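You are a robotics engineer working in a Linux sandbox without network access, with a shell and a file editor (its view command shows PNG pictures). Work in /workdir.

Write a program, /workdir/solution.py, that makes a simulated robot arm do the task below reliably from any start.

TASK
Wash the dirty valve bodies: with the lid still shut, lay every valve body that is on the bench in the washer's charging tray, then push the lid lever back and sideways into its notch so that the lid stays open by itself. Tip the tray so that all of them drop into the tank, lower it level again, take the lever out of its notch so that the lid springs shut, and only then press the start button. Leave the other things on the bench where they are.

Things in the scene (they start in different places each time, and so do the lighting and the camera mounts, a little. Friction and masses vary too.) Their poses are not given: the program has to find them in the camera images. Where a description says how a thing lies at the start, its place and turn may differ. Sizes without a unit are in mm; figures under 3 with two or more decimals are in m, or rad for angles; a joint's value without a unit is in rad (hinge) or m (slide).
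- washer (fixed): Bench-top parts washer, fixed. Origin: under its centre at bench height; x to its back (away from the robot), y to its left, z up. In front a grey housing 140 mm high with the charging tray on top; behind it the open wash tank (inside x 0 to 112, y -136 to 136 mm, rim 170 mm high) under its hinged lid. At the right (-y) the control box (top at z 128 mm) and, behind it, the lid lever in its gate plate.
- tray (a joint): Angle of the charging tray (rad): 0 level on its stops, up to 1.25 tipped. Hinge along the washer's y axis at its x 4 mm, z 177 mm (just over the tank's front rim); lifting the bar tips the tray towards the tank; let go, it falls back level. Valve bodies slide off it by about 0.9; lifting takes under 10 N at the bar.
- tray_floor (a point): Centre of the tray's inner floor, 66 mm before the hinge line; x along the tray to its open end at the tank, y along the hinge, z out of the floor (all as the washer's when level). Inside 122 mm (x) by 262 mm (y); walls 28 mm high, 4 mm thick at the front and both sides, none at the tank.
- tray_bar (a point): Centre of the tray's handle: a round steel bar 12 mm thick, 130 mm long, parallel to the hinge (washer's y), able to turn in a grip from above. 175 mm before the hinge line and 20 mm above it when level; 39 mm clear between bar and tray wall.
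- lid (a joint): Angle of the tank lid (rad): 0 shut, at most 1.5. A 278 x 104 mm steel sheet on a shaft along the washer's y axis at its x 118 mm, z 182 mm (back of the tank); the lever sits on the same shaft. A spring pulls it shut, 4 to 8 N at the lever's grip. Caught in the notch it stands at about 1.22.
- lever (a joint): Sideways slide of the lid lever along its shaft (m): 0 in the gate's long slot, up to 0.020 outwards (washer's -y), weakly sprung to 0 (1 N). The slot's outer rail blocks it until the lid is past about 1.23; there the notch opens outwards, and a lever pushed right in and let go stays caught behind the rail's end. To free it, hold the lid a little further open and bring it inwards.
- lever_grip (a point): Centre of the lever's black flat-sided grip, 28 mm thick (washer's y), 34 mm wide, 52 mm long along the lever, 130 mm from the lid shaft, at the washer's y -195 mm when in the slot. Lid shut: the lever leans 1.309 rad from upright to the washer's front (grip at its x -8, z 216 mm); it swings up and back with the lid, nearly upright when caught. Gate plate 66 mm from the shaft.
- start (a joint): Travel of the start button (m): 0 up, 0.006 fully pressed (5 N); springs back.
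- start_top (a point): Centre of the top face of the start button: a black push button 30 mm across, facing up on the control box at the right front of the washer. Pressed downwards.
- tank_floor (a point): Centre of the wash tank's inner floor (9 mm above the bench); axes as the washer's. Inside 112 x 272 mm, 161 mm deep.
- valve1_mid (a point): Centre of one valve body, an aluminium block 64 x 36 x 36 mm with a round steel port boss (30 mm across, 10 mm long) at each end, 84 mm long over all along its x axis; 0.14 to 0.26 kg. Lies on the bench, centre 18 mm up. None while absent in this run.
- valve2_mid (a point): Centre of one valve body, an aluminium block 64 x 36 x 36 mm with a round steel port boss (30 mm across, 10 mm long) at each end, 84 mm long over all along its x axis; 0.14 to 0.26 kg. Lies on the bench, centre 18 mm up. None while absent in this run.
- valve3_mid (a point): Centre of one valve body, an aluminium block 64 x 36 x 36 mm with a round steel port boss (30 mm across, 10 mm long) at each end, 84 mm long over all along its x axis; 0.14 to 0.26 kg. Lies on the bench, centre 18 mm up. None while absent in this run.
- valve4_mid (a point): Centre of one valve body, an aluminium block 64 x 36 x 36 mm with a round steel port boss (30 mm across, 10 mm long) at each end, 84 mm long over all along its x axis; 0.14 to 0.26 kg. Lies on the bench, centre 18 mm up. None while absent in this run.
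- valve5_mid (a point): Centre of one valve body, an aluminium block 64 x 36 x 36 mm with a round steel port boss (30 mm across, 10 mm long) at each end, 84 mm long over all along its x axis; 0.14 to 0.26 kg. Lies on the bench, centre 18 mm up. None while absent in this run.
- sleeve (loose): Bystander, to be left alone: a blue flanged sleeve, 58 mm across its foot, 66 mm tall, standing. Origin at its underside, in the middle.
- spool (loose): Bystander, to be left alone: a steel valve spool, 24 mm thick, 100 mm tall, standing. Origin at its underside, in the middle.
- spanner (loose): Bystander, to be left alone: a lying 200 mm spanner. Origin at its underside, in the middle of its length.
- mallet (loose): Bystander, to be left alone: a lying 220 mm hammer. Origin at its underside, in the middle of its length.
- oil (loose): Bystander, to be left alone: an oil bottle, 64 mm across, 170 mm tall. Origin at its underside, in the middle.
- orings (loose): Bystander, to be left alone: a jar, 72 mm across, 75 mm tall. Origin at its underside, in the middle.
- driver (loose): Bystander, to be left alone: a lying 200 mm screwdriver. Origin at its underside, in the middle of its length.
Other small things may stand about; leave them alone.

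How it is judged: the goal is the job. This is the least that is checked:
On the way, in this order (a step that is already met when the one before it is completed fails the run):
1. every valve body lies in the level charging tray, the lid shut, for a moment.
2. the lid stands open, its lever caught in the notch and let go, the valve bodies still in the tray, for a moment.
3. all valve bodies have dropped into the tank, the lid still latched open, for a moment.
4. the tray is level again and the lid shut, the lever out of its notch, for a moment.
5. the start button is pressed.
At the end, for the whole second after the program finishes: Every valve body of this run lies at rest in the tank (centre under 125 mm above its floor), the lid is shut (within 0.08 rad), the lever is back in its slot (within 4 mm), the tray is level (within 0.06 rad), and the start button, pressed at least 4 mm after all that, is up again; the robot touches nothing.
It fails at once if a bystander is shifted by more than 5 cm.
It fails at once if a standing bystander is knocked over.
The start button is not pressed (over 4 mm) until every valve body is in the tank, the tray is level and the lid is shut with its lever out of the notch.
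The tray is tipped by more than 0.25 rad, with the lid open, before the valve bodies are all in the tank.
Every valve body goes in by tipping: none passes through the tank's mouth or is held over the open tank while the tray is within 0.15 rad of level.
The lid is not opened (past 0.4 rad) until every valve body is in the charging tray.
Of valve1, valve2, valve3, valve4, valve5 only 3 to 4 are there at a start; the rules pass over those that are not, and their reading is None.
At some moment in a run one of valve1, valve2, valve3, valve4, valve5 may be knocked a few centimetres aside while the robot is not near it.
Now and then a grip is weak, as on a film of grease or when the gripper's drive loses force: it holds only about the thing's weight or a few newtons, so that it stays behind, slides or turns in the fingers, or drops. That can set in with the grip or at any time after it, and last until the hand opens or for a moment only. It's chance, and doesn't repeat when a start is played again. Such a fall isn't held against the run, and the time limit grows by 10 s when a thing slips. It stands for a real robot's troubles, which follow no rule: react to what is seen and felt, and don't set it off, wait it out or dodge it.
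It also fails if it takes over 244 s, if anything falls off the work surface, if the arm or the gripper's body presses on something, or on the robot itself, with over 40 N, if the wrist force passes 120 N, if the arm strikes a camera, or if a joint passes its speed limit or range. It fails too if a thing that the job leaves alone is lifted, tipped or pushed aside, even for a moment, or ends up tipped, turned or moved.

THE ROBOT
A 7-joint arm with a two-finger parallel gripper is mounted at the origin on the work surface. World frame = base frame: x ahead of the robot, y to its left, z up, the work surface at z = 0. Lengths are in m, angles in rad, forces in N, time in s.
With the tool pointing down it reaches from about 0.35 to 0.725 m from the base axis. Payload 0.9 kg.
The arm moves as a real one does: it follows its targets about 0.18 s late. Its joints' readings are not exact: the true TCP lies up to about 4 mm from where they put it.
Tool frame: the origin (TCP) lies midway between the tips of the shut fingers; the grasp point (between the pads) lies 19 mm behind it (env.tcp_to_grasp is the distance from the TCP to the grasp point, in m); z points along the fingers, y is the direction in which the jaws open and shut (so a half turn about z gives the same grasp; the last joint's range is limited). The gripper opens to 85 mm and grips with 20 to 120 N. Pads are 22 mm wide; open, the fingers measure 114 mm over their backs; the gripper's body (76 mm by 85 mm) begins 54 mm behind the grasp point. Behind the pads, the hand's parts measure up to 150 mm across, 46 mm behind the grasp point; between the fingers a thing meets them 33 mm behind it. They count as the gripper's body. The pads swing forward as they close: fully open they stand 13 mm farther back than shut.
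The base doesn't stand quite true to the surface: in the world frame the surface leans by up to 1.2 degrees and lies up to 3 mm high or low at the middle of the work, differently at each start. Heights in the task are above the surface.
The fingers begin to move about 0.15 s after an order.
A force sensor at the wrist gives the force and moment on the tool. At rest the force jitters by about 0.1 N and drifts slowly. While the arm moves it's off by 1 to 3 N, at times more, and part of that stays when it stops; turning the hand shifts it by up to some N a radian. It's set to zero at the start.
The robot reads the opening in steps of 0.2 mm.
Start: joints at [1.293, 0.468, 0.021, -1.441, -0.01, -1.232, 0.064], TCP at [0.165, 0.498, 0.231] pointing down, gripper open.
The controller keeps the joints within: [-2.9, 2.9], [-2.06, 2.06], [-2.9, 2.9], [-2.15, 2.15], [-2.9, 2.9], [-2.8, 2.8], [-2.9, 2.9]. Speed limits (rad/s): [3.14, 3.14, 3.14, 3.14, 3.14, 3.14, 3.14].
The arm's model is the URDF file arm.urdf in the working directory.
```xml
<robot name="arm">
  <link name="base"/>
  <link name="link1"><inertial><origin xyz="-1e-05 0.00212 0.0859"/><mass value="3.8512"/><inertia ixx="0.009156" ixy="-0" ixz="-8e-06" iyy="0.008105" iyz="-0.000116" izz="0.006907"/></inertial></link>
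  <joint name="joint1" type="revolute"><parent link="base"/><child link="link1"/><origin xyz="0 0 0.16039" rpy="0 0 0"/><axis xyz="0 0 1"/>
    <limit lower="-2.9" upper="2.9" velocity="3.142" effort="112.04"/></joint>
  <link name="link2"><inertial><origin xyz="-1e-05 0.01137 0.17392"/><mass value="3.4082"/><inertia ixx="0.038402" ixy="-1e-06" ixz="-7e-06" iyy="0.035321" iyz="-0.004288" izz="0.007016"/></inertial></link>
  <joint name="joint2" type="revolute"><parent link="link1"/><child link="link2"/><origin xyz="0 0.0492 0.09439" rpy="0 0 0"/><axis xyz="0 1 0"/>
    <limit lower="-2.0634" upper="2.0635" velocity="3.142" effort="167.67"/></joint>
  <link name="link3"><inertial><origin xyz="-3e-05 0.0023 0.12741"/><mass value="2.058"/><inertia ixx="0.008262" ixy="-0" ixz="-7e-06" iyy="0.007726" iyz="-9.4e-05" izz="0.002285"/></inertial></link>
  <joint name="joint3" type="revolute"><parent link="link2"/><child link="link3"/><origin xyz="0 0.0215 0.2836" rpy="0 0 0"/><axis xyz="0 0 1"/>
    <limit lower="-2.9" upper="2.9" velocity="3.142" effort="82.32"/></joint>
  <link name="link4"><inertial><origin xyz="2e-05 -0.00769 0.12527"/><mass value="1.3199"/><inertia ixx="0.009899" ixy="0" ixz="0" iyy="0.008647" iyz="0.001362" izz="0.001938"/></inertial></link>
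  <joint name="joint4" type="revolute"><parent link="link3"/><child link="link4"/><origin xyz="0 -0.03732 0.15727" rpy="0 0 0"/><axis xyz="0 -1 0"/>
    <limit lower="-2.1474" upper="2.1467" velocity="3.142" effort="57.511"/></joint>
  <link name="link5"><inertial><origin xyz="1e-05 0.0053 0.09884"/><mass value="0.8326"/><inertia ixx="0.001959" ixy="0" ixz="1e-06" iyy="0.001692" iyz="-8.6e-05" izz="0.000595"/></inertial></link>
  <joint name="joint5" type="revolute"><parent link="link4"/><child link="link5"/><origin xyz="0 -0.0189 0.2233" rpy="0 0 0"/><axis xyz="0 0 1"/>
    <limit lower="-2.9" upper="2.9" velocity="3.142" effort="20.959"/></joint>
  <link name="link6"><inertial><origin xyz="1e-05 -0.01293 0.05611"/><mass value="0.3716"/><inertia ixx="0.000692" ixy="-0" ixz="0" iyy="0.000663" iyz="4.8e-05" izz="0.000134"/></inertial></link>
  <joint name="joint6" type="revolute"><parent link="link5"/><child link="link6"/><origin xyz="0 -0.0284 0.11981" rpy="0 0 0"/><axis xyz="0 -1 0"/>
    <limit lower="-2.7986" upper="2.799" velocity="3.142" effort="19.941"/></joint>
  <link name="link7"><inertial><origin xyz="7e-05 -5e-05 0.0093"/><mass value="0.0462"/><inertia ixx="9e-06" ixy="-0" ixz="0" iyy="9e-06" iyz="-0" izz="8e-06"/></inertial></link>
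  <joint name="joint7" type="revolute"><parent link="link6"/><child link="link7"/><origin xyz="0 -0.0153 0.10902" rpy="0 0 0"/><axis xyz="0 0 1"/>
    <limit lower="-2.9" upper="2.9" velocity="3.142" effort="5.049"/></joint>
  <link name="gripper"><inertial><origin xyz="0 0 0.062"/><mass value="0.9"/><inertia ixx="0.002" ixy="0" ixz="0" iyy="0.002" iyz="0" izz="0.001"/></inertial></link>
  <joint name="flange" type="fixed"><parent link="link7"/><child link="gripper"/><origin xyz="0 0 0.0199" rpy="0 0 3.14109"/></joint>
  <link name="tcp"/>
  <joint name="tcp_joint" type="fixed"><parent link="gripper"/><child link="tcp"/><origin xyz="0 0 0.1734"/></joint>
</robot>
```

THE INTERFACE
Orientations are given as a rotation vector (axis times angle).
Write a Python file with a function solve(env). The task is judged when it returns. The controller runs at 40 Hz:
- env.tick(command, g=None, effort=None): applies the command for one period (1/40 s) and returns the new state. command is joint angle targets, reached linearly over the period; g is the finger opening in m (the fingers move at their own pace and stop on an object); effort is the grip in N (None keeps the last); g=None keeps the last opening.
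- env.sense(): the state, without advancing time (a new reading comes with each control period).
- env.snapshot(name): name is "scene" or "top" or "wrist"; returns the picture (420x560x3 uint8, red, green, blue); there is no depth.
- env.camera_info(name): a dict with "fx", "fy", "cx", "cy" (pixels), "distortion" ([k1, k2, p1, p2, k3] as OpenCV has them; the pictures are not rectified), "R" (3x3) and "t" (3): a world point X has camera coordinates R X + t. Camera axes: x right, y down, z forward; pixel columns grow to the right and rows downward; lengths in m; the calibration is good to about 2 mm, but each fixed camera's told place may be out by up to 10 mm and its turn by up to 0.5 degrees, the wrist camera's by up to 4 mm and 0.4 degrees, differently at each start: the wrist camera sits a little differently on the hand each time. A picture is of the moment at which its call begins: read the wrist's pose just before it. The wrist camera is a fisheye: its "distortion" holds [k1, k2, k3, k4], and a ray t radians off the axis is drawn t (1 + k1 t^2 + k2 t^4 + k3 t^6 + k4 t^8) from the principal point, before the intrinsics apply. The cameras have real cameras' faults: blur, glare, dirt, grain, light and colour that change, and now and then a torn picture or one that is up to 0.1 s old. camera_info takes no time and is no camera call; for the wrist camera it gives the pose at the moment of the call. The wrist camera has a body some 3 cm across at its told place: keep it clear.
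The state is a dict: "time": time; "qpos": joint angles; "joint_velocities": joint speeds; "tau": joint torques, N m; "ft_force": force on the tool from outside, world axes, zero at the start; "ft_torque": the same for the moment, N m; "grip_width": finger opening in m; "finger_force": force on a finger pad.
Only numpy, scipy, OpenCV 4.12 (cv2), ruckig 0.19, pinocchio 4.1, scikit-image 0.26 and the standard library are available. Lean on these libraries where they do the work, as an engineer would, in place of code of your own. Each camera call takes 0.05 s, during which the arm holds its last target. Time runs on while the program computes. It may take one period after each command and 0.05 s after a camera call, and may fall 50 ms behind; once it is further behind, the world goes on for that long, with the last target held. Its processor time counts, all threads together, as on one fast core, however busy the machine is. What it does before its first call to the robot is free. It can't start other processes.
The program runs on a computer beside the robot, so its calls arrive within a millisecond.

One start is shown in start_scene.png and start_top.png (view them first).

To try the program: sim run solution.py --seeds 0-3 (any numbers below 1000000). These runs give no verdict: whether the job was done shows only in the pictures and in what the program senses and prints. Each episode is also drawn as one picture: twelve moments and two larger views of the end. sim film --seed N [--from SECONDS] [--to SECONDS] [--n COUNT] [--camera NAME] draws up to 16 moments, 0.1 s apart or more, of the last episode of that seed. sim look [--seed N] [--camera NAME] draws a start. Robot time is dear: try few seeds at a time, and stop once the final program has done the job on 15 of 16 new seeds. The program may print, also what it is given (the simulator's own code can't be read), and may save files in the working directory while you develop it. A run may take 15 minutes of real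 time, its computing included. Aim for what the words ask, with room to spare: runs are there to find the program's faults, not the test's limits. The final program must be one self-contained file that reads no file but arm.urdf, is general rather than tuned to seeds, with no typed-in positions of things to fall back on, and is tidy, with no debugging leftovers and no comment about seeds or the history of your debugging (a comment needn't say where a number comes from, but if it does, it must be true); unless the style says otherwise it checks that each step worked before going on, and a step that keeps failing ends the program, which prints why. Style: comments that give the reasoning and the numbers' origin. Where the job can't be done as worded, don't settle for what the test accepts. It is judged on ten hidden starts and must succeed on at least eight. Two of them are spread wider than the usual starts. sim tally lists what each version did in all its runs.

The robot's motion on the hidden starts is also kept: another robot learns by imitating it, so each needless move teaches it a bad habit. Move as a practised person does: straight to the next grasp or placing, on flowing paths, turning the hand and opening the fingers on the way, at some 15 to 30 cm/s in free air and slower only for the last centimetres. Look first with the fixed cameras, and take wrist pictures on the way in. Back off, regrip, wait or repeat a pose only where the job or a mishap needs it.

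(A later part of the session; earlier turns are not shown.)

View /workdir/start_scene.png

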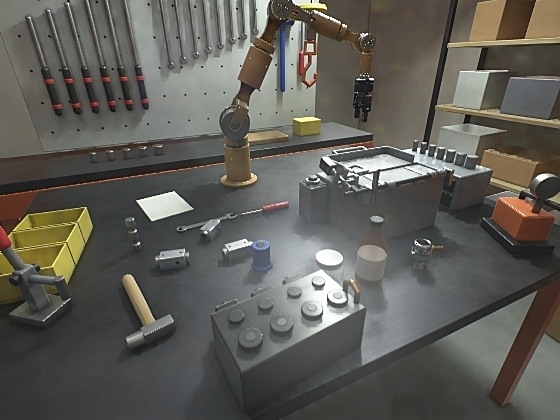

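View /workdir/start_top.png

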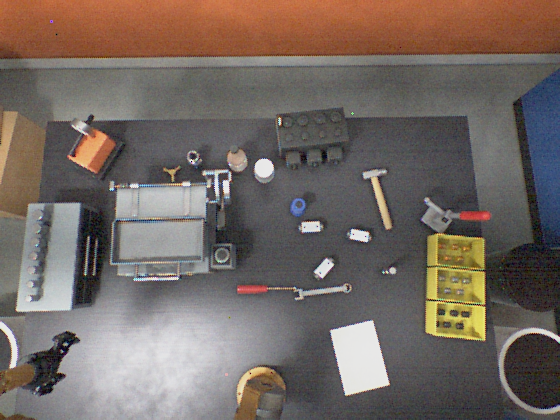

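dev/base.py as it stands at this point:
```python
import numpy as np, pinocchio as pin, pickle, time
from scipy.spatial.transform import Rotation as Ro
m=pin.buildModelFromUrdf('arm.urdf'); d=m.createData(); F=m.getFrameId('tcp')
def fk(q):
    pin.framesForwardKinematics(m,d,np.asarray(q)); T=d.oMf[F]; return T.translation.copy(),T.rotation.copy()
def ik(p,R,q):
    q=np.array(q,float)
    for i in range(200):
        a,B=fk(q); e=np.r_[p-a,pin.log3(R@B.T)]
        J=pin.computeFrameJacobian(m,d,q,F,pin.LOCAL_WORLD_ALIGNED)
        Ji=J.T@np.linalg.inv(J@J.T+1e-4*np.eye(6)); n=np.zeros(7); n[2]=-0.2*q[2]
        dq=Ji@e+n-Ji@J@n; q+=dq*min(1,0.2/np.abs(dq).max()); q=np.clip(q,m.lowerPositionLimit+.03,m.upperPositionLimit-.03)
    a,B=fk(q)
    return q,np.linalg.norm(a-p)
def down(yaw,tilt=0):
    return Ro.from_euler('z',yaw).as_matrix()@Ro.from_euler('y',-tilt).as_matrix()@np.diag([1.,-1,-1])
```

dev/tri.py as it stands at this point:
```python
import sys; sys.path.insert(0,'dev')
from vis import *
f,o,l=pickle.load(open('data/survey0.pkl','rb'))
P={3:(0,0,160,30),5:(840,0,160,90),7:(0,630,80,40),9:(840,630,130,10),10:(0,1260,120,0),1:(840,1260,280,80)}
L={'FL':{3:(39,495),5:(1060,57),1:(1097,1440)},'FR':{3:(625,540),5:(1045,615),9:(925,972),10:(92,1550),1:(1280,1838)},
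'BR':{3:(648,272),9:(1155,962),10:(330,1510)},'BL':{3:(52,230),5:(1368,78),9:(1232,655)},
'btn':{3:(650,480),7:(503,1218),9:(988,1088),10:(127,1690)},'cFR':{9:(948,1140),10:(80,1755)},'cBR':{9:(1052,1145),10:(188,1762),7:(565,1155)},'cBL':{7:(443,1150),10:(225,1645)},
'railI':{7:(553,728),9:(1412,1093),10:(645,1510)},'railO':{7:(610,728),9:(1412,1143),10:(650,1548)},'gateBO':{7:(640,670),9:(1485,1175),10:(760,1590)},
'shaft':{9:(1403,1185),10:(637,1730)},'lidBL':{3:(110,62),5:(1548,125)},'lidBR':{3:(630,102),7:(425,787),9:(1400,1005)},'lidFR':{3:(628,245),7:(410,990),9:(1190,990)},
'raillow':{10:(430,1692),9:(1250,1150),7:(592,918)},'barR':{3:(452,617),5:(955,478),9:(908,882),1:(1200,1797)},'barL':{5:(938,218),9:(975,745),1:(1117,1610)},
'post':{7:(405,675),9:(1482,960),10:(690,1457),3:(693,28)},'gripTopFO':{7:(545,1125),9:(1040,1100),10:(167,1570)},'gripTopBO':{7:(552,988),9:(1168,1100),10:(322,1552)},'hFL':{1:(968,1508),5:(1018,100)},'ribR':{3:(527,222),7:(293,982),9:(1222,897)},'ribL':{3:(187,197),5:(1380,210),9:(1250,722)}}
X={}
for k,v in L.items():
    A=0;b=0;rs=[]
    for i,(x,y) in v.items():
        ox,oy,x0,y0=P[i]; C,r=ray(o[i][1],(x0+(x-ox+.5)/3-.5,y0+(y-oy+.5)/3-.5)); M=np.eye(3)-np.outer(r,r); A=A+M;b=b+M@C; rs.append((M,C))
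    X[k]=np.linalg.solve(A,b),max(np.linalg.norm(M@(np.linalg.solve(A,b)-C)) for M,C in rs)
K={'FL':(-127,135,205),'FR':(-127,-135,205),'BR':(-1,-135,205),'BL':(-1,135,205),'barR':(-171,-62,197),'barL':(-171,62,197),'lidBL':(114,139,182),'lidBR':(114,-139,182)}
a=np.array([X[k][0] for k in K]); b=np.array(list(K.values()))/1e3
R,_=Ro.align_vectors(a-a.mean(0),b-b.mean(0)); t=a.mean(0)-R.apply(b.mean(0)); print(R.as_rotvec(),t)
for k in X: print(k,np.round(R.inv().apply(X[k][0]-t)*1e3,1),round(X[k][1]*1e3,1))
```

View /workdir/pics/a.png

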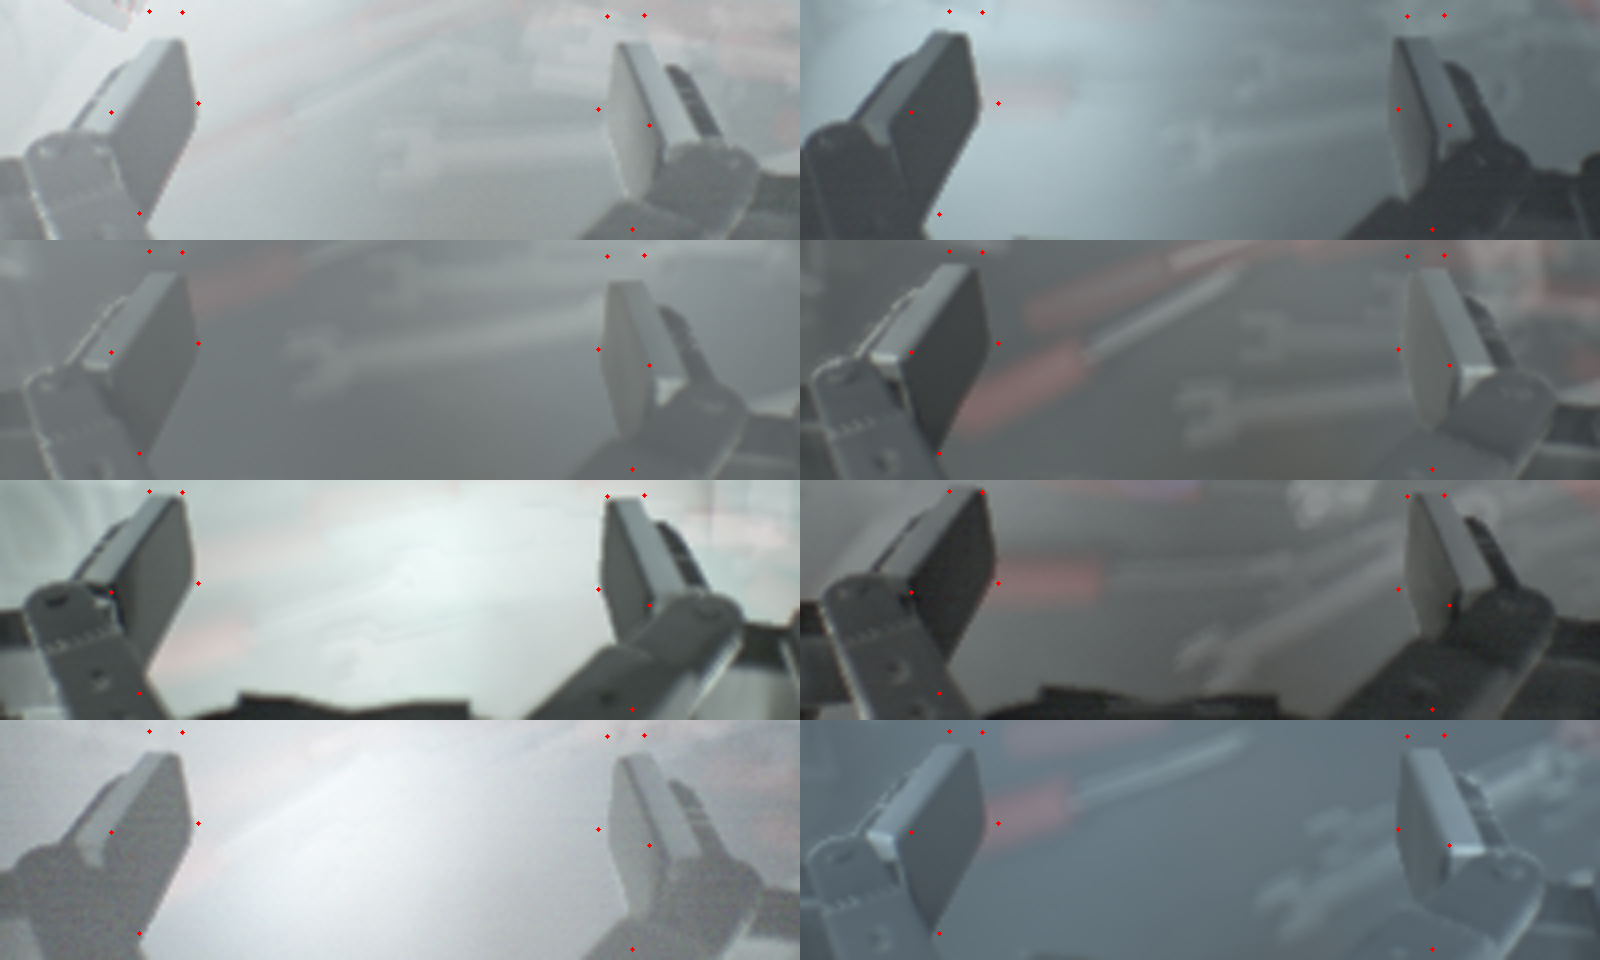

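```bash
cd /workdir; cat > dev/per.py <<'E'
import numpy as np, cv2
from scipy.spatial.transform import Rotation
cv2.setNumThreads(1)
MM=1e-3
X,Y,Z=np.eye(3)
def turn(v): return Rotation.from_rotvec(v).as_matrix()
class Frame:
    def __init__(s,p,R): s.p=np.asarray(p,float); s.R=R
    def world(s,a): return np.asarray(a)@s.R.T+s.p
    def local(s,a): return (np.asarray(a)-s.p)@s.R
class View:
    def __init__(s,picture,info,fisheye):
        s.colour=picture
        s.grey=cv2.GaussianBlur(cv2.cvtColor(picture,cv2.COLOR_RGB2GRAY).astype(np.float32),(0,0),0.7)
        s.R=np.array(info['R']); s.centre=-s.R.T@info['t']
        s.focal=np.array([info['fx'],info['fy']]); s.middle=np.array([info['cx'],info['cy']]); s.k=info['distortion']; s.fisheye=fisheye
        s.clear=np.zeros(s.grey.shape,np.uint8); s.clear[3:-3,3:-3]=1
        if fisheye:
            s.clear[243:,95:425]=0; s.clear[330:]=0
    def project(s,P):
        c=(P-s.centre)@s.R.T
        if s.fisheye:
            r=np.hypot(c[...,0],c[...,1])+1e-9; t=np.arctan2(r,c[...,2]); t2=t*t;k=s.k
            f=t*(1+t2*(k[0]+t2*(k[1]+t2*(k[2]+t2*k[3]))))/r
        else: f=1/np.maximum(c[...,2],1e-3)
        return c[...,:2]*f[...,None]*s.focal+s.middle
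def sample(img,uv,mode=cv2.INTER_LINEAR):
    return cv2.remap(img,uv.astype(np.float32),None,mode)
def line(a,b,bright,step=8):
    a,b=np.array(a,float),np.array(b,float); L=np.linalg.norm(b-a); n=max(1,round(L/step))
    P=a+np.outer((np.arange(n)+.5)/n,b-a)
    return np.hstack([P*MM,np.tile((b-a)/L,(n,1)),np.tile(bright,(n,1))])
def ring(c,r,sign,n=16):
    a=np.arange(n)*2*np.pi/n; o=np.c_[np.cos(a),np.sin(a),0*a]
    return np.hstack([(c+r*o)*MM,np.cross(Z,o),sign*o])
O=0*X
def washer_edges():
    e=[line((-127,-135,205),(-127,135,205),X),line((-123,-131,205),(-123,131,205),-X),
       line((-1,-125,177),(-1,125,177),-X),line((112,-139,183),(112,139,183),-X,12),
       line((-177,-60,197),(-177,60,197),O),line((-165,-55,197),(-165,55,197),O)]
    for s in(1,-1):
        e+=[line((-127,135*s,205),(-1,135*s,205),-s*Y,6),line((-123,131*s,205),(-1,131*s,205),s*Y,6),line((14,139*s,183),(112,139*s,183),-s*Y,6)]
    return np.vstack(e)
WE=washer_edges()
def profiles(view,frame,edges,reach):
    P=frame.world(edges[:,:3]); T=edges[:,3:6]@frame.R.T; B=edges[:,6:]@frame.R.T
    uv=view.project(P)
    keep=sample(view.clear,uv[None],cv2.INTER_NEAREST)[0]>0
    D=np.stack([view.project(P+1e-4*a)-uv for a in np.eye(3)],-1)/1e-4
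    t=np.einsum('nij,nj->ni',D,T); t/=np.linalg.norm(t,axis=1,keepdims=True); n=np.c_[-t[:,1],t[:,0]]
    G=np.einsum('ni,nij->nj',n,D); sign=np.sign((G*B).sum(1))[:,None]
    s=np.arange(-2*reach-1,2*reach+2)/2
    g=sum(sample(view.grey,uv[:,None]+s[None,:,None]*n[:,None]+k*t[:,None]) for k in(-1.5,0,1.5))/3
    d=g[:,2:]-g[:,:-2]
    d=np.where(sign==0,np.abs(d),np.maximum(d*sign,0))
    r=d*d/(d*d+np.maximum(d.max(1,keepdims=True)*.6,4)**2)
    J=np.hstack([G,np.cross(P-frame.p,G)])
    return r[keep],J[keep]
def align(r,J,prior,start=None):
    reach=(r.shape[1]-1)/4; s=np.linspace(-reach,reach,r.shape[1]); d=np.zeros(J.shape[1]); W=np.diag(1/np.asarray(prior)**2)
    for sig in np.r_[np.geomspace(reach/2,.8,8),.8,.8,.8,.8]:
        w=r*np.exp(-.5*((s-(J@d)[:,None])/sig)**2); m=w.sum(1)+1e-9
        tgt=w@s/m; c=m/(m+.5*sig)/(1+sig**2)
        d=np.linalg.solve(J.T*c@J+W,J.T@(c*tgt))
    i=np.clip(np.rint((J@d+reach)*2).astype(int),0,len(s)-1)
    return d,r[np.arange(len(r)),i].mean()
def fit(views,frame,edges,reaches,prior):
    for reach in reaches:
        r,J=map(np.vstack,zip(*[profiles(v,frame,edges,reach) for v in views]))
        d,q=align(r,J,prior); frame=Frame(frame.p+d[:3],turn(d[3:])@frame.R)
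    return frame,q
def plane(x0,x1,y0,y1,z,cell):
    g=np.stack(np.meshgrid(np.arange(x0,x1,cell),np.arange(y0,y1,cell)),-1)
    return np.dstack([g,np.full(g.shape[:2],z)])
def directions(img,floor):
    gx,gy=cv2.Sobel(img,cv2.CV_32F,1,0)/8,cv2.Sobel(img,cv2.CV_32F,0,1)/8
    m=np.hypot(gx,gy)+floor
    return gx/m,gy/m
def washer_guesses(top):
    cell=.004; G=plane(.1,1.,-.7,.8,.195,cell)
    img=cv2.GaussianBlur(sample(top.grey,top.project(G)),(0,0),.7)
    gx,gy=directions(img,4); c,s=gx*gx-gy*gy,2*gx*gy
    c,s=cv2.GaussianBlur(c,(0,0),.8),cv2.GaussianBlur(s,(0,0),.8)
    h=60; H,Wd=c.shape; c,s=np.pad(c,h),np.pad(s,h); out=[]
    best=np.full((H,Wd),-9.,np.float32); arg=np.zeros((H,Wd))
    for yaw in np.arange(-.6,.61,.04):
        R=turn(yaw*Z); ij=np.rint((WE[:,:3]@R.T)[:,:2]/cell).astype(int)+h; acc=np.zeros((H,Wd),np.float32)
        m=-(np.cos(2*yaw)*c+np.sin(2*yaw)*s).astype(np.float32)
        for (i,j),along in zip(ij,WE[:,3]):
            if abs(along)>.5: acc+=m[j:j+H,i:i+Wd]
            else: acc-=m[j:j+H,i:i+Wd]
        arg[acc>best]=yaw; best=np.maximum(best,acc)
    pk=np.argwhere(best==cv2.dilate(best,np.ones((5,5))))
    pk=sorted(pk,key=lambda a:-best[tuple(a)])[:6]
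    return [(Frame(G[j,i]*[1,1,0],turn(arg[j,i]*Z)),best[j,i]/len(WE)) for j,i in pk]
E
cat > dev/t1.py <<'E'
import sys,time,pickle; sys.path.insert(0,'dev')
from per import *
np.set_printoptions(precision=1,suppress=True,linewidth=160)
def show(f): return np.r_[f.p*1e3,np.degrees(Rotation.from_matrix(f.R).as_rotvec())]
res={}
for s in range(12):
    f,o,l=pickle.load(open(f'data/fly_{s}.pkl','rb'))
    top,scene=[View(np.median(f[c][1],0).astype(np.uint8),f[c][0],0) for c in('top','scene')]
    W=[View(x[2],x[1],1) for x in o]
    t=time.time(); g=washer_guesses(top); t=time.time()-t
    fs=[fit([top],a,WE,[4,2],[.01,.01,1e-4,1e-4,1e-4,.03]) for a,_ in g]
    print(s,round(t,2),[round(float(x[1]),2) for x in g],[round(float(x[1]),2) for x in fs]); F=max(fs,key=lambda a:a[1])[0]; print('  top',show(F))
    t=time.time(); F2,q=fit(W[1:7],F,WE,[16,8,4],[.01,.01,.004,.01,.01,.02]); print('  all',show(F2),round(q,2),round(time.time()-t,3))
    res[s]=F2.p,F2.R
    if s<4:
      for w in W[:8]:
        a,q=fit([w],F2,WE,[16,8,4],[.01,.01,.004,.002,.002,.01]); print('     ',show(a)-show(F2),round(q,2))
pickle.dump(res,open('data/washer.pkl','wb'))
E
OMP_NUM_THREADS=1 python dev/t1.py
```

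```text
0 0.15 [0.45, 0.26, 0.24, 0.24, 0.24, 0.22] [0.4, 0.2, 0.25, 0.24, 0.19, 0.16]
  top [541.8 295.7   0.    0.   -0.   -6.8]
  all [528.4 290.9   4.7   0.9   0.3  -5.5] 0.26 0.027
      [ 8.2  2.5 -2.7 -0.1  0.2  2. ] 0.37
      [-13.   -0.5  20.   -0.1   0.    1.1] 0.25
      [ 0.4  0.1 -1.9 -0.   0.1  0.4] 0.46
      [-3.3  0.1 -0.3  0.   0.3  0. ] 0.42
      [  2.5 -20.1  -0.1  -0.    0.3  -1.5] 0.44
      [  4.6 -14.3   7.7  -0.3   0.   -0.6] 0.36
      [-2.6 -5.9  9.1 -0.3  0.1  0.7] 0.37
      [ -4.7 -18.4  11.1   0.   -0.    0.7] 0.37
1 0.14 [0.44, 0.29, 0.28, 0.25, 0.23, 0.22] [0.47, 0.27, 0.28, 0.26, 0.17, 0.16]
  top [484.6 372.9   0.   -0.   -0.    4.8]
  all [473.2 357.5  -1.   -0.4   3.5   5.7] 0.39 0.026
      [ 0.8  1.6  1.4  0.  -0.   0.5] 0.45
      [ 1.3 -0.5 -0.2  0.1 -0.1  0.2] 0.52
      [ 0.6 -0.6 -2.1  0.  -0.1 -0.1] 0.57
      [-0.6  0.5 -1.9 -0.  -0.  -0.2] 0.55
      [  7.4 -18.8  -2.5   0.1   0.   -1.7] 0.49
      [-3.5  1.7 -1.3 -0.   0.1 -0.3] 0.48
      [ 1.4 -9.9 12.8 -0.1 -0.   0.4] 0.37
      [ 0.9 -9.8 10.6  0.1 -0.   0. ] 0.39
2 0.14 [0.47, 0.39, 0.33, 0.27, 0.26, 0.25] [0.45, 0.35, 0.19, 0.15, 0.21, 0.22]
  top [580.6 213.4   0.    0.    0.   -5. ]
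  all [555.2 207.4   1.6   0.2   3.1  -4.6] 0.44 0.026
      [-4.6  6.6  5.8 -0.  -0.1  0.2] 0.45
      [-0.7  2.7  3.7  0.1 -0.2 -0. ] 0.42
      [ 0.4 -0.1  7.1 -0.   0.  -1. ] 0.45
      [ 1.7 -0.9 -3.2  0.1 -0.2 -0. ] 0.52
      [ 0.1  0.8 -3.4 -0.  -0.1  0. ] 0.56
      [-1.2  1.7 -2.6 -0.1 -0.  -0. ] 0.57
      [-2.   3.3 -3.5  0.1  0.   0.2] 0.6
      [-2.1  3.9 -3.   0.1 -0.  -0.2] 0.48
3 0.15 [0.54, 0.32, 0.32, 0.3, 0.3, 0.29] [0.53, 0.29, 0.34, 0.33, 0.24, 0.23]
  top [506.2 325.4  -0.   -0.    0.    0.8]
  all [495.2 331.1  -4.3   0.3   2.3   1. ] 0.5 0.026
      [-5.9  7.9  8.6 -0.1 -0.1  0.6] 0.45
      [ 0.   2.2  4.   0.1 -0.1  0.6] 0.54
      [ 1.2 -0.6 -0.1  0.1 -0.2  0.3] 0.57
      [ 0.8 -0.1 -0.6 -0.  -0.1  0. ] 0.61
      [-0.9  1.1 -0.5  0.   0.   0.2] 0.64
      [-2.5  3.  -1.4  0.   0.   0.1] 0.56
      [-0.3 -2.2 -4.7  0.1  0.  -0. ] 0.51
      [-4.7 11.2 -0.9  0.   0.   0.7] 0.43
4 0.14 [0.4, 0.31, 0.25, 0.22, 0.21, 0.2] [0.51, 0.26, 0.19, 0.38, 0.26, 0.2]
  top [583.9 152.4  -0.   -0.    0.   -5.4]
  all [573.9 152.7  -3.8  -0.5   3.7  -4.3] 0.46 0.026
5 0.14 [0.41, 0.28, 0.25, 0.24, 0.24, 0.24] [0.48, 0.24, 0.17, 0.17, 0.18, 0.15]
  top [552.2 269.7   0.    0.    0.   -3.2]
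  all [552.8 269.   -1.6   0.7   1.6  -3. ] 0.3 0.027
6 0.14 [0.41, 0.3, 0.26, 0.23, 0.22, 0.22] [0.59, 0.25, 0.23, 0.2, 0.23, 0.19]
  top [541.4 248.7   0.    0.    0.   -1.8]
  all [527.9 246.4   5.9  -0.6   4.3  -0.9] 0.4 0.026
7 0.14 [0.55, 0.27, 0.26, 0.26, 0.25, 0.24] [0.49, 0.29, 0.17, 0.22, 0.22, 0.18]
  top [539.1 298.9   0.    0.    0.   -3.2]
  all [532.2 300.2   3.7   0.5   2.1  -2.8] 0.39 0.026
8 0.14 [0.43, 0.32, 0.29, 0.22, 0.21, 0.19] [0.57, 0.42, 0.23, 0.16, 0.23, 0.2]
  top [580.  195.2  -0.    0.    0.    3.2]
  all [563.2 196.3  -2.   -0.7   3.1   3.3] 0.5 0.027
9 0.14 [0.35, 0.25, 0.23, 0.23, 0.21, 0.21] [0.31, 0.29, 0.2, 0.18, 0.21, 0.24]
  top [552.7 280.1   0.    0.   -0.    2.1]
  all [522.6 271.9  -3.   -0.8   3.9   3.4] 0.46 0.025
10 0.14 [0.49, 0.29, 0.26, 0.25, 0.23, 0.23] [0.4, 0.32, 0.21, 0.27, 0.23, 0.24]
  top [554.2 259.1   0.    0.   -0.   -4.6]
  all [531.6 260.8   0.3   0.5   4.   -3.5] 0.46 0.026
11 0.14 [0.39, 0.28, 0.26, 0.2, 0.18, 0.18] [0.51, 0.2, 0.19, 0.28, 0.19, 0.19]
  top [557.9 213.3  -0.   -0.    0.   -5.5]
  all [555.1 208.9  -7.   -0.8   2.8  -5.4] 0.47 0.026
```

```bash
cd /workdir; cat > dev/t2.py <<'E'
import sys,time,pickle; sys.path.insert(0,'dev')
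from per import *
from base import fk
np.set_printoptions(precision=1,suppress=True,linewidth=160)
def pad_edges(tip=-18,h=42.6):
    e=[]
    for s in(1,-1):
        e+=[line((-11,h*s,tip),(11,h*s,tip),O,3),line((-11,h*s,tip),(-11,h*s,tip-28),O,4),line((11,h*s,tip),(11,(h+7)*s,tip),O,2),line((11,(h+7)*s,tip),(11,(h+7)*s,tip-12),O,4)]
    return np.vstack(e)
rows=[];S={}
for s in range(12):
    f,o,l=pickle.load(open(f'data/fly_{s}.pkl','rb'))
    W=[View(x[2],o[0][1],1) for x in o]
    for w in W: w.clear[:]=1
    H=Frame(*fk(o[0][0]['qpos'])); E=pad_edges()
    r=[]
    for ws in(W[:1],W[:4],W[4:],W):
        a,q=fit(ws,H,E,[10,4],[.003]*3+[1e-5]*3); r.append(H.local(a.p)*1e3)
    print(s,*r,round(q,2)); S[s]=r[-1]
    im=np.mean([x[2] for x in o],0)[...,::-1]; im=(255*(im/255)**.7).astype(np.uint8)
    k=4;x0,y0=165,240
    c=cv2.resize(im[y0:y0+60,x0:x0+200],None,fx=k,fy=k,interpolation=cv2.INTER_CUBIC)
    for uv in W[0].project(a.world(E[:,:3])): cv2.circle(c,tuple(np.round((uv-[x0,y0]+.5)*k-.5).astype(int)),1,(0,0,255),-1)
    rows.append(c)
print(np.mean(list(S.values()),0),np.std(list(S.values()),0))
pickle.dump(S,open('data/shift.pkl','wb'))
cv2.imwrite('pics/a.png',np.vstack([np.hstack(rows[i*2:i*2+2]) for i in range(4)]))
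res=pickle.load(open('data/washer.pkl','rb')); rows=[]
for s,i in[(7,3),(7,5),(3,4),(4,6)]:
    f,o,l=pickle.load(open(f'data/fly_{s}.pkl','rb')); w=View(o[i][2],o[i][1],1); F=Frame(*res[s])
    uv=w.project(F.world(WE[:,:3])); x0,y0=(int(max(0,uv[:,0].min()-10)),int(max(0,uv[:,1].min()-20))); k=3
    c=cv2.resize(w.colour[y0:y0+240,x0:x0+280,::-1],None,fx=k,fy=k,interpolation=cv2.INTER_CUBIC)
    for p in uv: cv2.circle(c,tuple(np.round((p-[x0,y0]+.5)*k-.5).astype(int)),1,(0,0,255),-1)
    rows.append(c)
cv2.imwrite('pics/b.png',np.vstack([np.hstack(rows[i*2:i*2+2]) for i in range(2)]))
E
OMP_NUM_THREADS=1 python dev/t2.py
```

View /workdir/pics/a.png

View /workdir/pics/b.png

```text
0 [-2.2  1.1 -0.1] [-2.4  1.1 -0.3] [-2.8  0.9 -0.6] [-2.7  1.  -0.5] 0.56
1 [-1.9 -2.8  0.2] [-1.8 -2.8  0.1] [-1.9 -2.9  0.1] [-1.8 -2.8  0.1] 0.58
2 [-3.5  0.2  2.2] [-3.3  0.1  1.9] [-3.1  0.2  1.7] [-3.2  0.2  1.8] 0.52
3 [-0.3  0.2  0.2] [ 0.1  0.1 -0.4] [-0.1 -0.3 -0. ] [-0.  -0.1 -0.1] 0.54
4 [ 0.7 -0.1  2.8] [ 0.4 -0.2  3.5] [0.4 0.  3.7] [ 0.4 -0.   3.6] 0.56
5 [2.8 0.7 2.8] [2.7 0.7 2.6] [2.4 0.6 2.6] [2.5 0.6 2.6] 0.54
6 [-0.5  1.1 -2.6] [-0.5  0.9 -2.4] [-0.5  1.  -1.5] [-0.5  1.  -1.8] 0.58
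7 [-0.4 -1.2  0.2] [-0.5 -1.2  0.4] [-0.5 -1.3  0.6] [-0.5 -1.3  0.5] 0.49
8 [-1.3 -1.7  0.3] [-1.4 -1.5  0.4] [-1.8 -1.5  1. ] [-1.7 -1.5  0.8] 0.56
9 [-0.4  1.3  0.4] [-0.3  1.3  0.5] [-0.6  1.3  0.6] [-0.5  1.3  0.6] 0.53
10 [-2.6 -2.6  2.7] [-2.7 -2.7  2.6] [-2.7 -2.9  1.7] [-2.8 -2.8  2.1] 0.57
11 [-3.4  0.8  1.9] [-3.5  0.9  2. ] [-3.2  1.   1. ] [-3.3  1.   1.5] 0.52
[-1.2 -0.3  0.9] [1.7 1.4 1.4]
```

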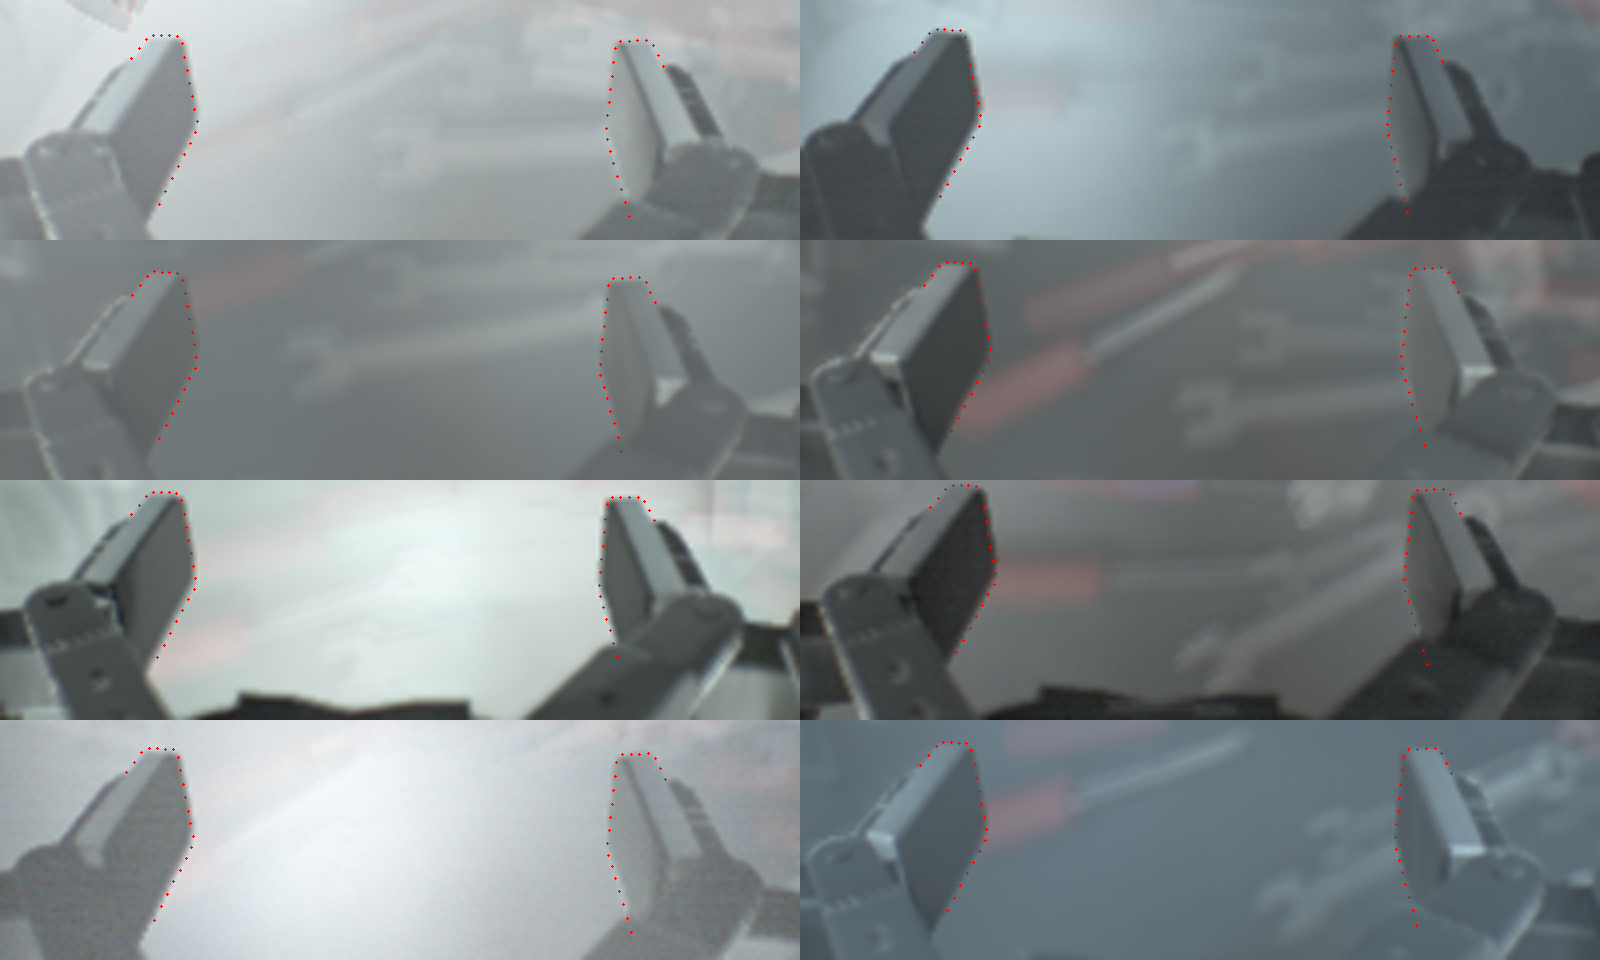

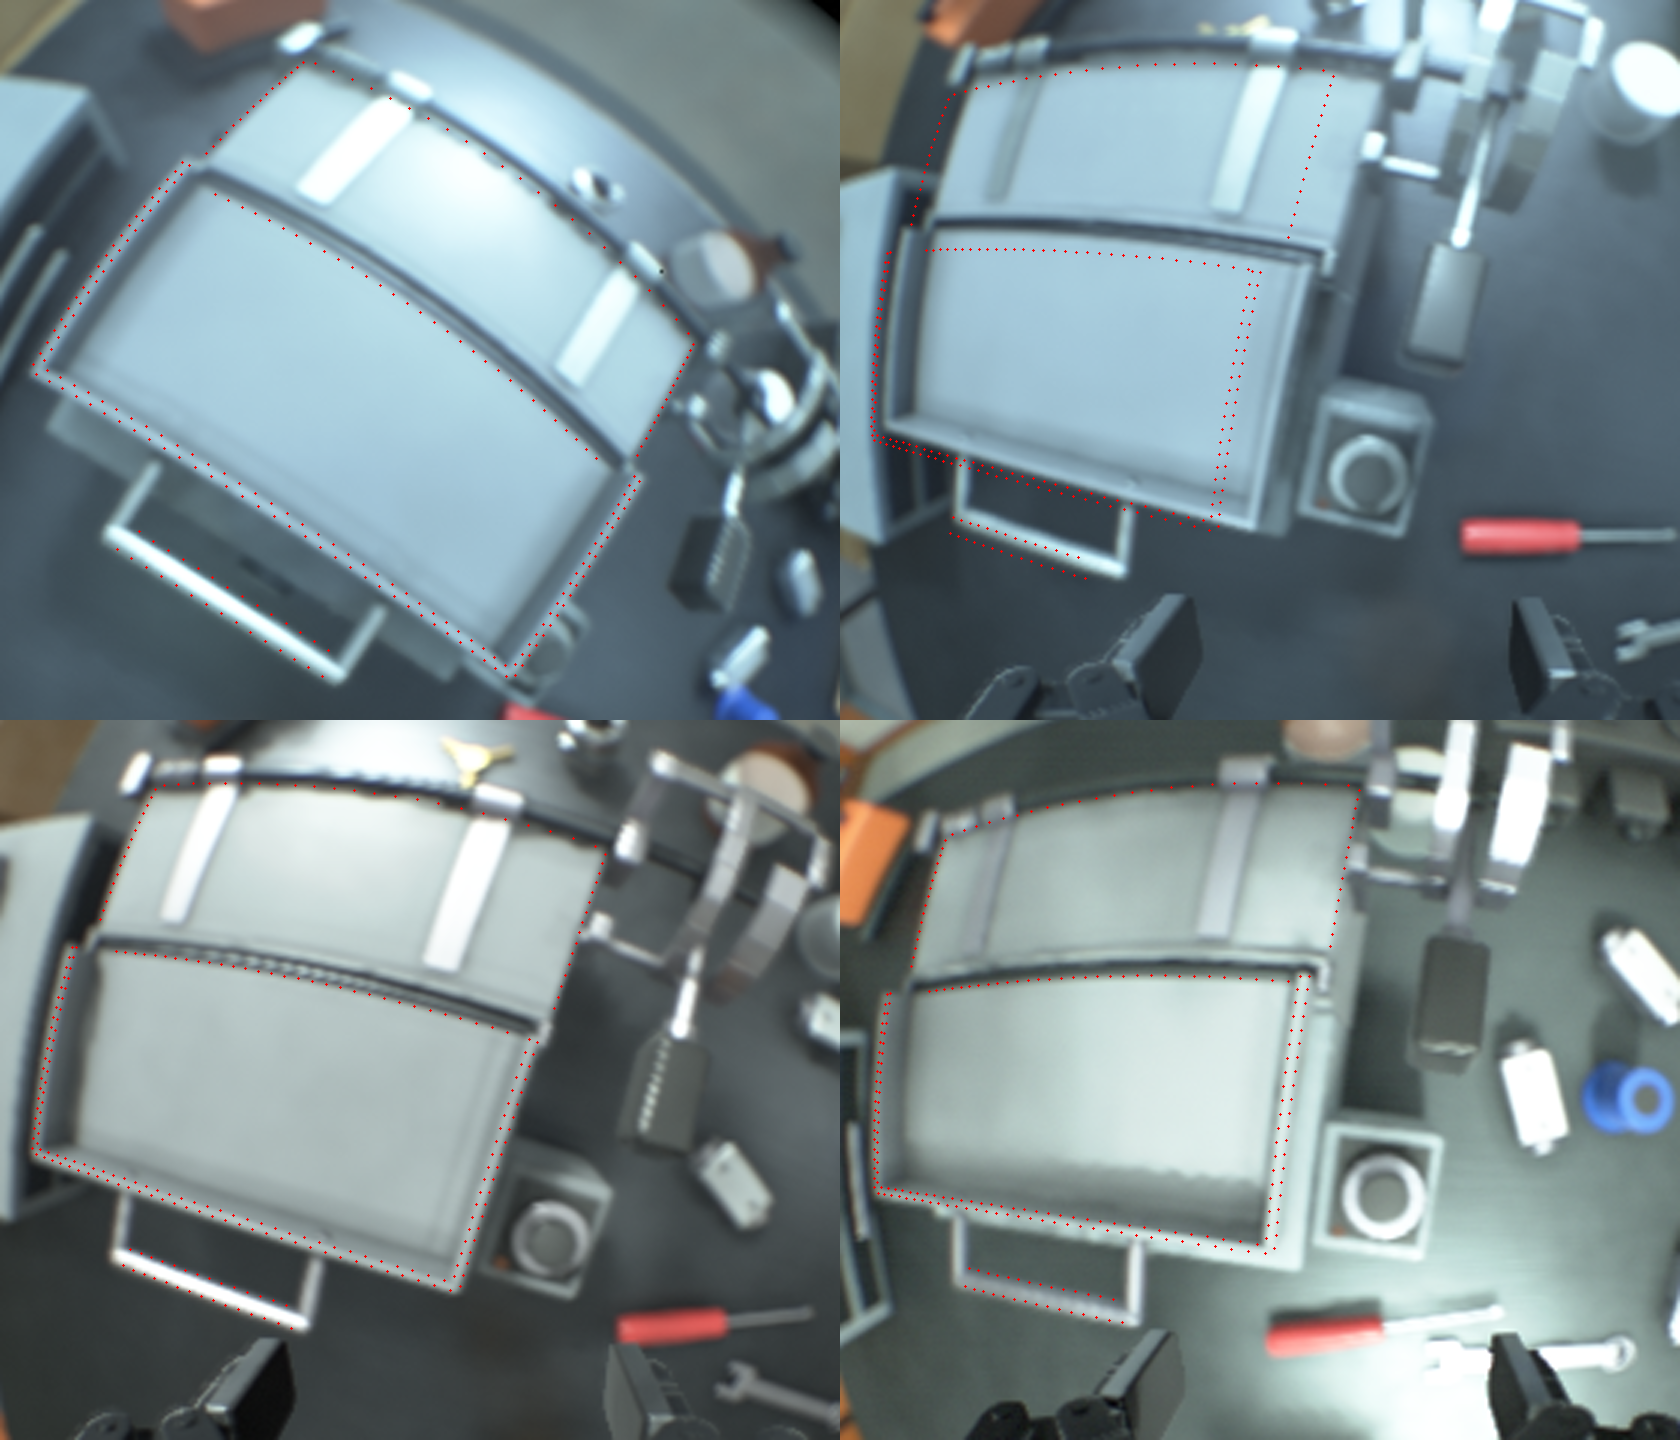

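```bash
cd /workdir; cat > dev/t3.py <<'E'
import sys,time,pickle; sys.path.insert(0,'dev')
from per import *
from base import fk
np.set_printoptions(precision=1,suppress=True,linewidth=160)
S=pickle.load(open('data/shift.pkl','rb')); res=pickle.load(open('data/washer.pkl','rb'))
def both(f): return np.vstack([f(1),f(-1)])
# name -> (builder(params), params)
M={
'front_out':(lambda x,z:line((x,-135,z),(x,135,z),X),[-127,205]),
'front_in':(lambda x,z:line((x,-131,z),(x,131,z),-X),[-123,205]),
'floor_end':(lambda x,z:line((x,-125,z),(x,125,z),-X),[0,177]),
'lid_back':(lambda x,z:line((x,-139,z),(x,139,z),-X,12),[112,176]),
'lid_front':(lambda x,z:line((x,-130,z),(x,130,z),X,12),[10,176]),
'bar_out':(lambda x,z:line((x,-60,z),(x,60,z),X),[-177,197]),
'bar_in':(lambda x,z:line((x,-55,z),(x,55,z),-X),[-165,197]),
'arm_out':(lambda y,z:both(lambda s:line((-170,y*s,z),(-135,y*s,z),-s*Y,6)),[65,197]),
'arm_in':(lambda y,z:both(lambda s:line((-163,y*s,z),(-135,y*s,z),s*Y,6)),[57,197]),
'side_out':(lambda y,z:both(lambda s:line((-127,y*s,z),(-1,y*s,z),-s*Y,6)),[135,205]),
'side_in':(lambda y,z:both(lambda s:line((-123,y*s,z),(-1,y*s,z),s*Y,6)),[131,205]),
'lid_side':(lambda y,z:both(lambda s:line((14,y*s,z),(112,y*s,z),-s*Y,6)),[139,176]),
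'collar_out':(lambda x,y,z,r:ring(np.array([x,y,z]),r,-1),[-107,-180,135,23]),
'collar_in':(lambda x,y,z,r:ring(np.array([x,y,z]),r,1),[-107,-180,140,15]),
'box_front':(lambda x,z:line((x,-210,z),(x,-150,z),X,6),[-143,128]),
'box_right':(lambda y,z:line((-140,y,z),(-75,y,z),Y,6),[-212,128]),
'box_back':(lambda x,z:line((x,-210,z),(x,-150,z),-X,6),[-73,128]),
'grip_r':(lambda y,z:line((-26,y,z+6),(20,y,z-6),O,6),[-209,232]),
'grip_l':(lambda y,z:line((-26,y,z+6),(20,y,z-6),O,6),[-181,232]),
'grip_f':(lambda x,z:line((x,-207,z),(x,-183,z),O,6),[-28,239]),
'grip_b':(lambda x,z:line((x,-207,z),(x,-183,z),O,6),[22,226]),
}
M={k:(f,np.array(p,float)) for k,(f,p) in M.items()}; P0={k:v[1].copy() for k,v in M.items()}
D={}
for s in range(12):
    f,o,l=pickle.load(open(f'data/fly_{s}.pkl','rb')); W=[]
    for x in o[:8]:
        w=View(x[2],x[1],1); w.centre=w.centre-fk(x[0]['qpos'])[1]@(S[s]-[-1,0,1])*1e-3; W.append(w)
    D[s]=[W,Frame(*res[s])]
def edges(): 
    L=[M[k][0](*M[k][1]) for k in M]; return np.vstack(L),np.concatenate([[i]*len(l) for i,l in enumerate(L)])
names=list(M); off=np.cumsum([0]+[len(M[k][1]) for k in names]); NP=off[-1]
for it in range(7):
    E,idx=edges(); rows=[];Js=[]; kept=0
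    for s,(W,F) in D.items():
        if it<3:
            F=Frame(F.p,turn(Rotation.from_matrix(F.R).as_rotvec()*[0,0,1]))
            F,_=fit(W[1:7],F,E,[12,6,4],[.01,.01,.004,.001,.001,.02]); D[s][1]=F
        for w in W:
            a,q=fit([w],F,E,[16,6],[.01,.01,.004,.001,.001,.01])
            if np.linalg.norm(a.p-F.p)>.007: continue
            kept+=1
            for k,n in enumerate(names):
                e=E[idx==k]; r,J=profiles(w,F,e,4 if it<4 else 3)
                if not len(r): continue
                keep=sample(w.clear,w.project(F.world(e[:,:3]))[None],cv2.INTER_NEAREST)[0]>0
                JJ=np.zeros((len(r),72+NP)); JJ[:,s*6:s*6+6]=J
                for j in range(len(M[n][1])):
                    p=M[n][1].copy(); p[j]+=1e-3; de=(M[n][0](*p)[:,:3]-e[:,:3])[keep]*1e3
                    JJ[:,72+off[k]+j]=(J[:,:3]*(de@F.R.T)).sum(1)
                rows.append(r);Js.append(JJ)
    d,q=align(np.vstack(rows),np.vstack(Js),[.01,.01,.004,.01,.01,.02]*12+[1.5]*NP)
    for s in D: F=D[s][1]; D[s][1]=Frame(F.p+d[s*6:s*6+3],turn(d[s*6+3:s*6+6])@F.R)
    for k,n in enumerate(names): M[n][1][:]+=d[72+off[k]:72+off[k+1]]
    print(it,kept,q)
for s in D: F=D[s][1]; print(s,F.p*1e3,np.degrees(Rotation.from_matrix(F.R).as_rotvec()))
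for k,n in enumerate(names):
    qs=[]
    for W,F in D.values():
        for w in W[2:7]:
            r,J=profiles(w,F,E[idx==k],3)
            if len(r): qs.append(r[:,5:8].max(1).mean())
    print(n,P0[n],M[n][1],round(np.mean(qs),2))
pickle.dump({s:(D[s][1].p,D[s][1].R) for s in D},open('data/washer2.pkl','wb'))
E
OMP_NUM_THREADS=1 python dev/t3.py
```

```text
0 72 0.5612789299588161
1 79 0.5568887137028425
2 78 0.5587350006959567
3 79 0.5609656369585353
4 80 0.5622522096556531
5 80 0.5623747778431496
6 80 0.5624764986025561
0 [524.8 292.    7.9] [ 0.2  0.6 -5.1]
1 [479.1 356.2   3.1] [-0.5  2.1  5.5]
2 [565.6 209.4   7.3] [ 0.4  0.4 -4.6]
3 [502.3 330.1   1.5] [-0.1 -0.2  1.2]
4 [578.3 151.9   4.9] [-0.6  1.6 -4.4]
5 [544.6 269.    7.7] [ 0.6  0.7 -2.3]
6 [534.2 249.3   7.3] [-0.1  1.9 -0.9]
7 [536.2 298.4   9.7] [ 0.3  0.5 -2.7]
8 [570.5 195.6   3.4] [-0.7  1.   3.4]
9 [528.9 274.2   1.6] [-0.6  1.5  3.5]
10 [540.7 258.5   6.4] [ 0.3  1.8 -3.6]
11 [565.1 209.5  -1.4] [-1.  -0.  -5.2]
front_out [-127.  205.] [-126.5  205.6] 0.51
front_in [-123.  205.] [-120.5  206. ] 0.61
floor_end [  0. 177.] [ -1.4 179.8] 0.58
lid_back [112. 176.] [105.2 179. ] 0.62
lid_front [ 10. 176.] [  6.8 185.4] 0.63
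bar_out [-177.  197.] [-173.8  200.4] 0.59
bar_in [-165.  197.] [-165.7  200.5] 0.61
arm_out [ 65. 197.] [ 65.1 194.3] 0.57
arm_in [ 57. 197.] [ 58.  193.2] 0.58
side_out [135. 205.] [135.4 202.7] 0.58
side_in [131. 205.] [128.8 198.8] 0.57
lid_side [139. 176.] [138.8 173.9] 0.59
collar_out [-107. -180.  135.   23.] [-104.9 -181.7  139.2   22.5] 0.49
collar_in [-107. -180.  140.   15.] [-104.8 -181.2  141.    14.4] 0.46
box_front [-143.  128.] [-141.  130.] 0.6
box_right [-212.  128.] [-211.7  124.8] 0.53
box_back [-73. 128.] [-66.8 136.4] 0.41
grip_r [-209.  232.] [-206.   227.3] 0.52
grip_l [-181.  232.] [-181.2  226.1] 0.52
grip_f [-28. 239.] [-28.4 232.6] 0.47
grip_b [ 22. 226.] [ 16.7 226.2] 0.54
```

```bash
cd /workdir; python - <<'E'
s=open('dev/per.py').read()
a=s.index('def washer_edges'); b=s.index('WE=')
s=s[:a]+'''def washer_edges():
    e=[line((-126.5,-135,205.5),(-126.5,135,205.5),X),line((-120.5,-131,206),(-120.5,131,206),-X),
       line((-1.5,-125,180),(-1.5,125,180),-X),line((105,-139,179),(105,139,179),-X,12),line((7,-130,185),(7,130,185),X,12),
       line((-174,-60,200),(-174,60,200),X),line((-166,-55,200),(-166,55,200),-X),
       line((-141,-210,130),(-141,-150,130),X,6),line((-140,-212,125),(-75,-212,125),Y,6),
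       line((-26,-206,233),(20,-206,221),O,6),line((-26,-181,232),(20,-181,220),O,6),
       ring(np.array([-105,-181.5,139]),22.5,-1),ring(np.array([-105,-181.5,141]),14.5,1)]
    for s in(1,-1):
        e+=[line((-127,135.5*s,203),(-1,135.5*s,203),-s*Y,6),line((-123,129*s,199),(-1,129*s,199),s*Y,6),line((14,139*s,174),(105,139*s,174),-s*Y,6),
            line((-170,65*s,194),(-135,65*s,194),-s*Y,6),line((-163,58*s,193),(-135,58*s,193),s*Y,6)]
    return np.vstack(e)
'''+s[b:]
open('dev/per.py','w').write(s)
E
cat > dev/t4.py <<'E'
import sys,time,pickle; sys.path.insert(0,'dev')
from per import *
from base import fk
np.set_printoptions(precision=1,suppress=True,linewidth=160)
S=pickle.load(open('data/shift.pkl','rb')); res=pickle.load(open('data/washer2.pkl','rb'))
f,o,l=pickle.load(open('data/survey0.pkl','rb')); F=Frame(*res[0]); print(F.p*1e3)
for i,x in enumerate(o[:17]):
    w=View(np.median(x[2],0).astype(np.uint8),x[1],1); w.centre=w.centre-fk(x[0]['qpos'])[1]@(S[0]-[-1,0,1])*1e-3
    a,q=fit([w],F,WE,[10,6,3],[.01,.01,.01,.005,.005,.02])
    print(i,w.centre*1e3,(a.p-F.p)*1e3,np.degrees(Rotation.from_matrix(a.R).as_rotvec()),round(q,2))
E
OMP_NUM_THREADS=1 python dev/t4.py
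```

```text
[524.8 292.    7.9]
0 [201.5 568.9 372.7] [-1.1  0.5 -1.6] [ 0.2  0.8 -4.5] 0.49
1 [259.6 451.4 453.9] [-1.7  2.6  0.7] [ 0.2  0.8 -4.7] 0.58
2 [330.2 332.9 454.4] [-0.5  0.7  1.5] [ 0.2  0.4 -4.9] 0.6
3 [457.6 287.5 442.2] [0.6 1.3 1.9] [ 0.3  0.9 -5. ] 0.58
4 [538.  277.6 432. ] [2.2 0.7 2. ] [ 0.2  0.8 -5. ] 0.59
5 [472.5 368.5 431.6] [ 1.4 -1.4  1.6] [ 0.1  0.5 -5.1] 0.59
6 [525.2 177.4 431.2] [-0.2  1.2  3. ] [ 0.6  1.  -5. ] 0.54
7 [528.5  68.1 421.6] [ 1.  -0.3  4.4] [ 0.6  0.5 -5.2] 0.48
8 [627.8  67.6 442.1] [13.  -3.9  8.3] [ 0.3  0.5 -4.9] 0.39
9 [572.5  33.2 428.7] [-0.9 -2.5  4.6] [ 0.4  1.3 -4.9] 0.43
10 [572.5 -44.6 331.9] [ 7.2 -5.   5.9] [ 0.9 -0.2 -6.4] 0.26
11 [432.8 -23.8 361.1] [-3.8  4.   2.6] [ 1.   0.7 -4.6] 0.44
12 [498.3 -92.6 421.3] [-1.9  1.3  4.9] [ 1.1  0.8 -5.1] 0.4
13 [ 528.4 -211.5  392.2] [ 0.6 -4.9  9.3] [ 1.1  0.4 -5.2] 0.39
14 [534.2  49.3 292.4] [ 2.1 -0.4 -0.1] [ 0.3  0.5 -5.4] 0.3
15 [533.5  51.  222.1] [-2.2 -2.7  0.8] [ 0.4  0.9 -3.4] 0.13
16 [533.3  51.  340.2] [ 2.4 -1.1  2.8] [ 0.5  0.2 -5.6] 0.35
```

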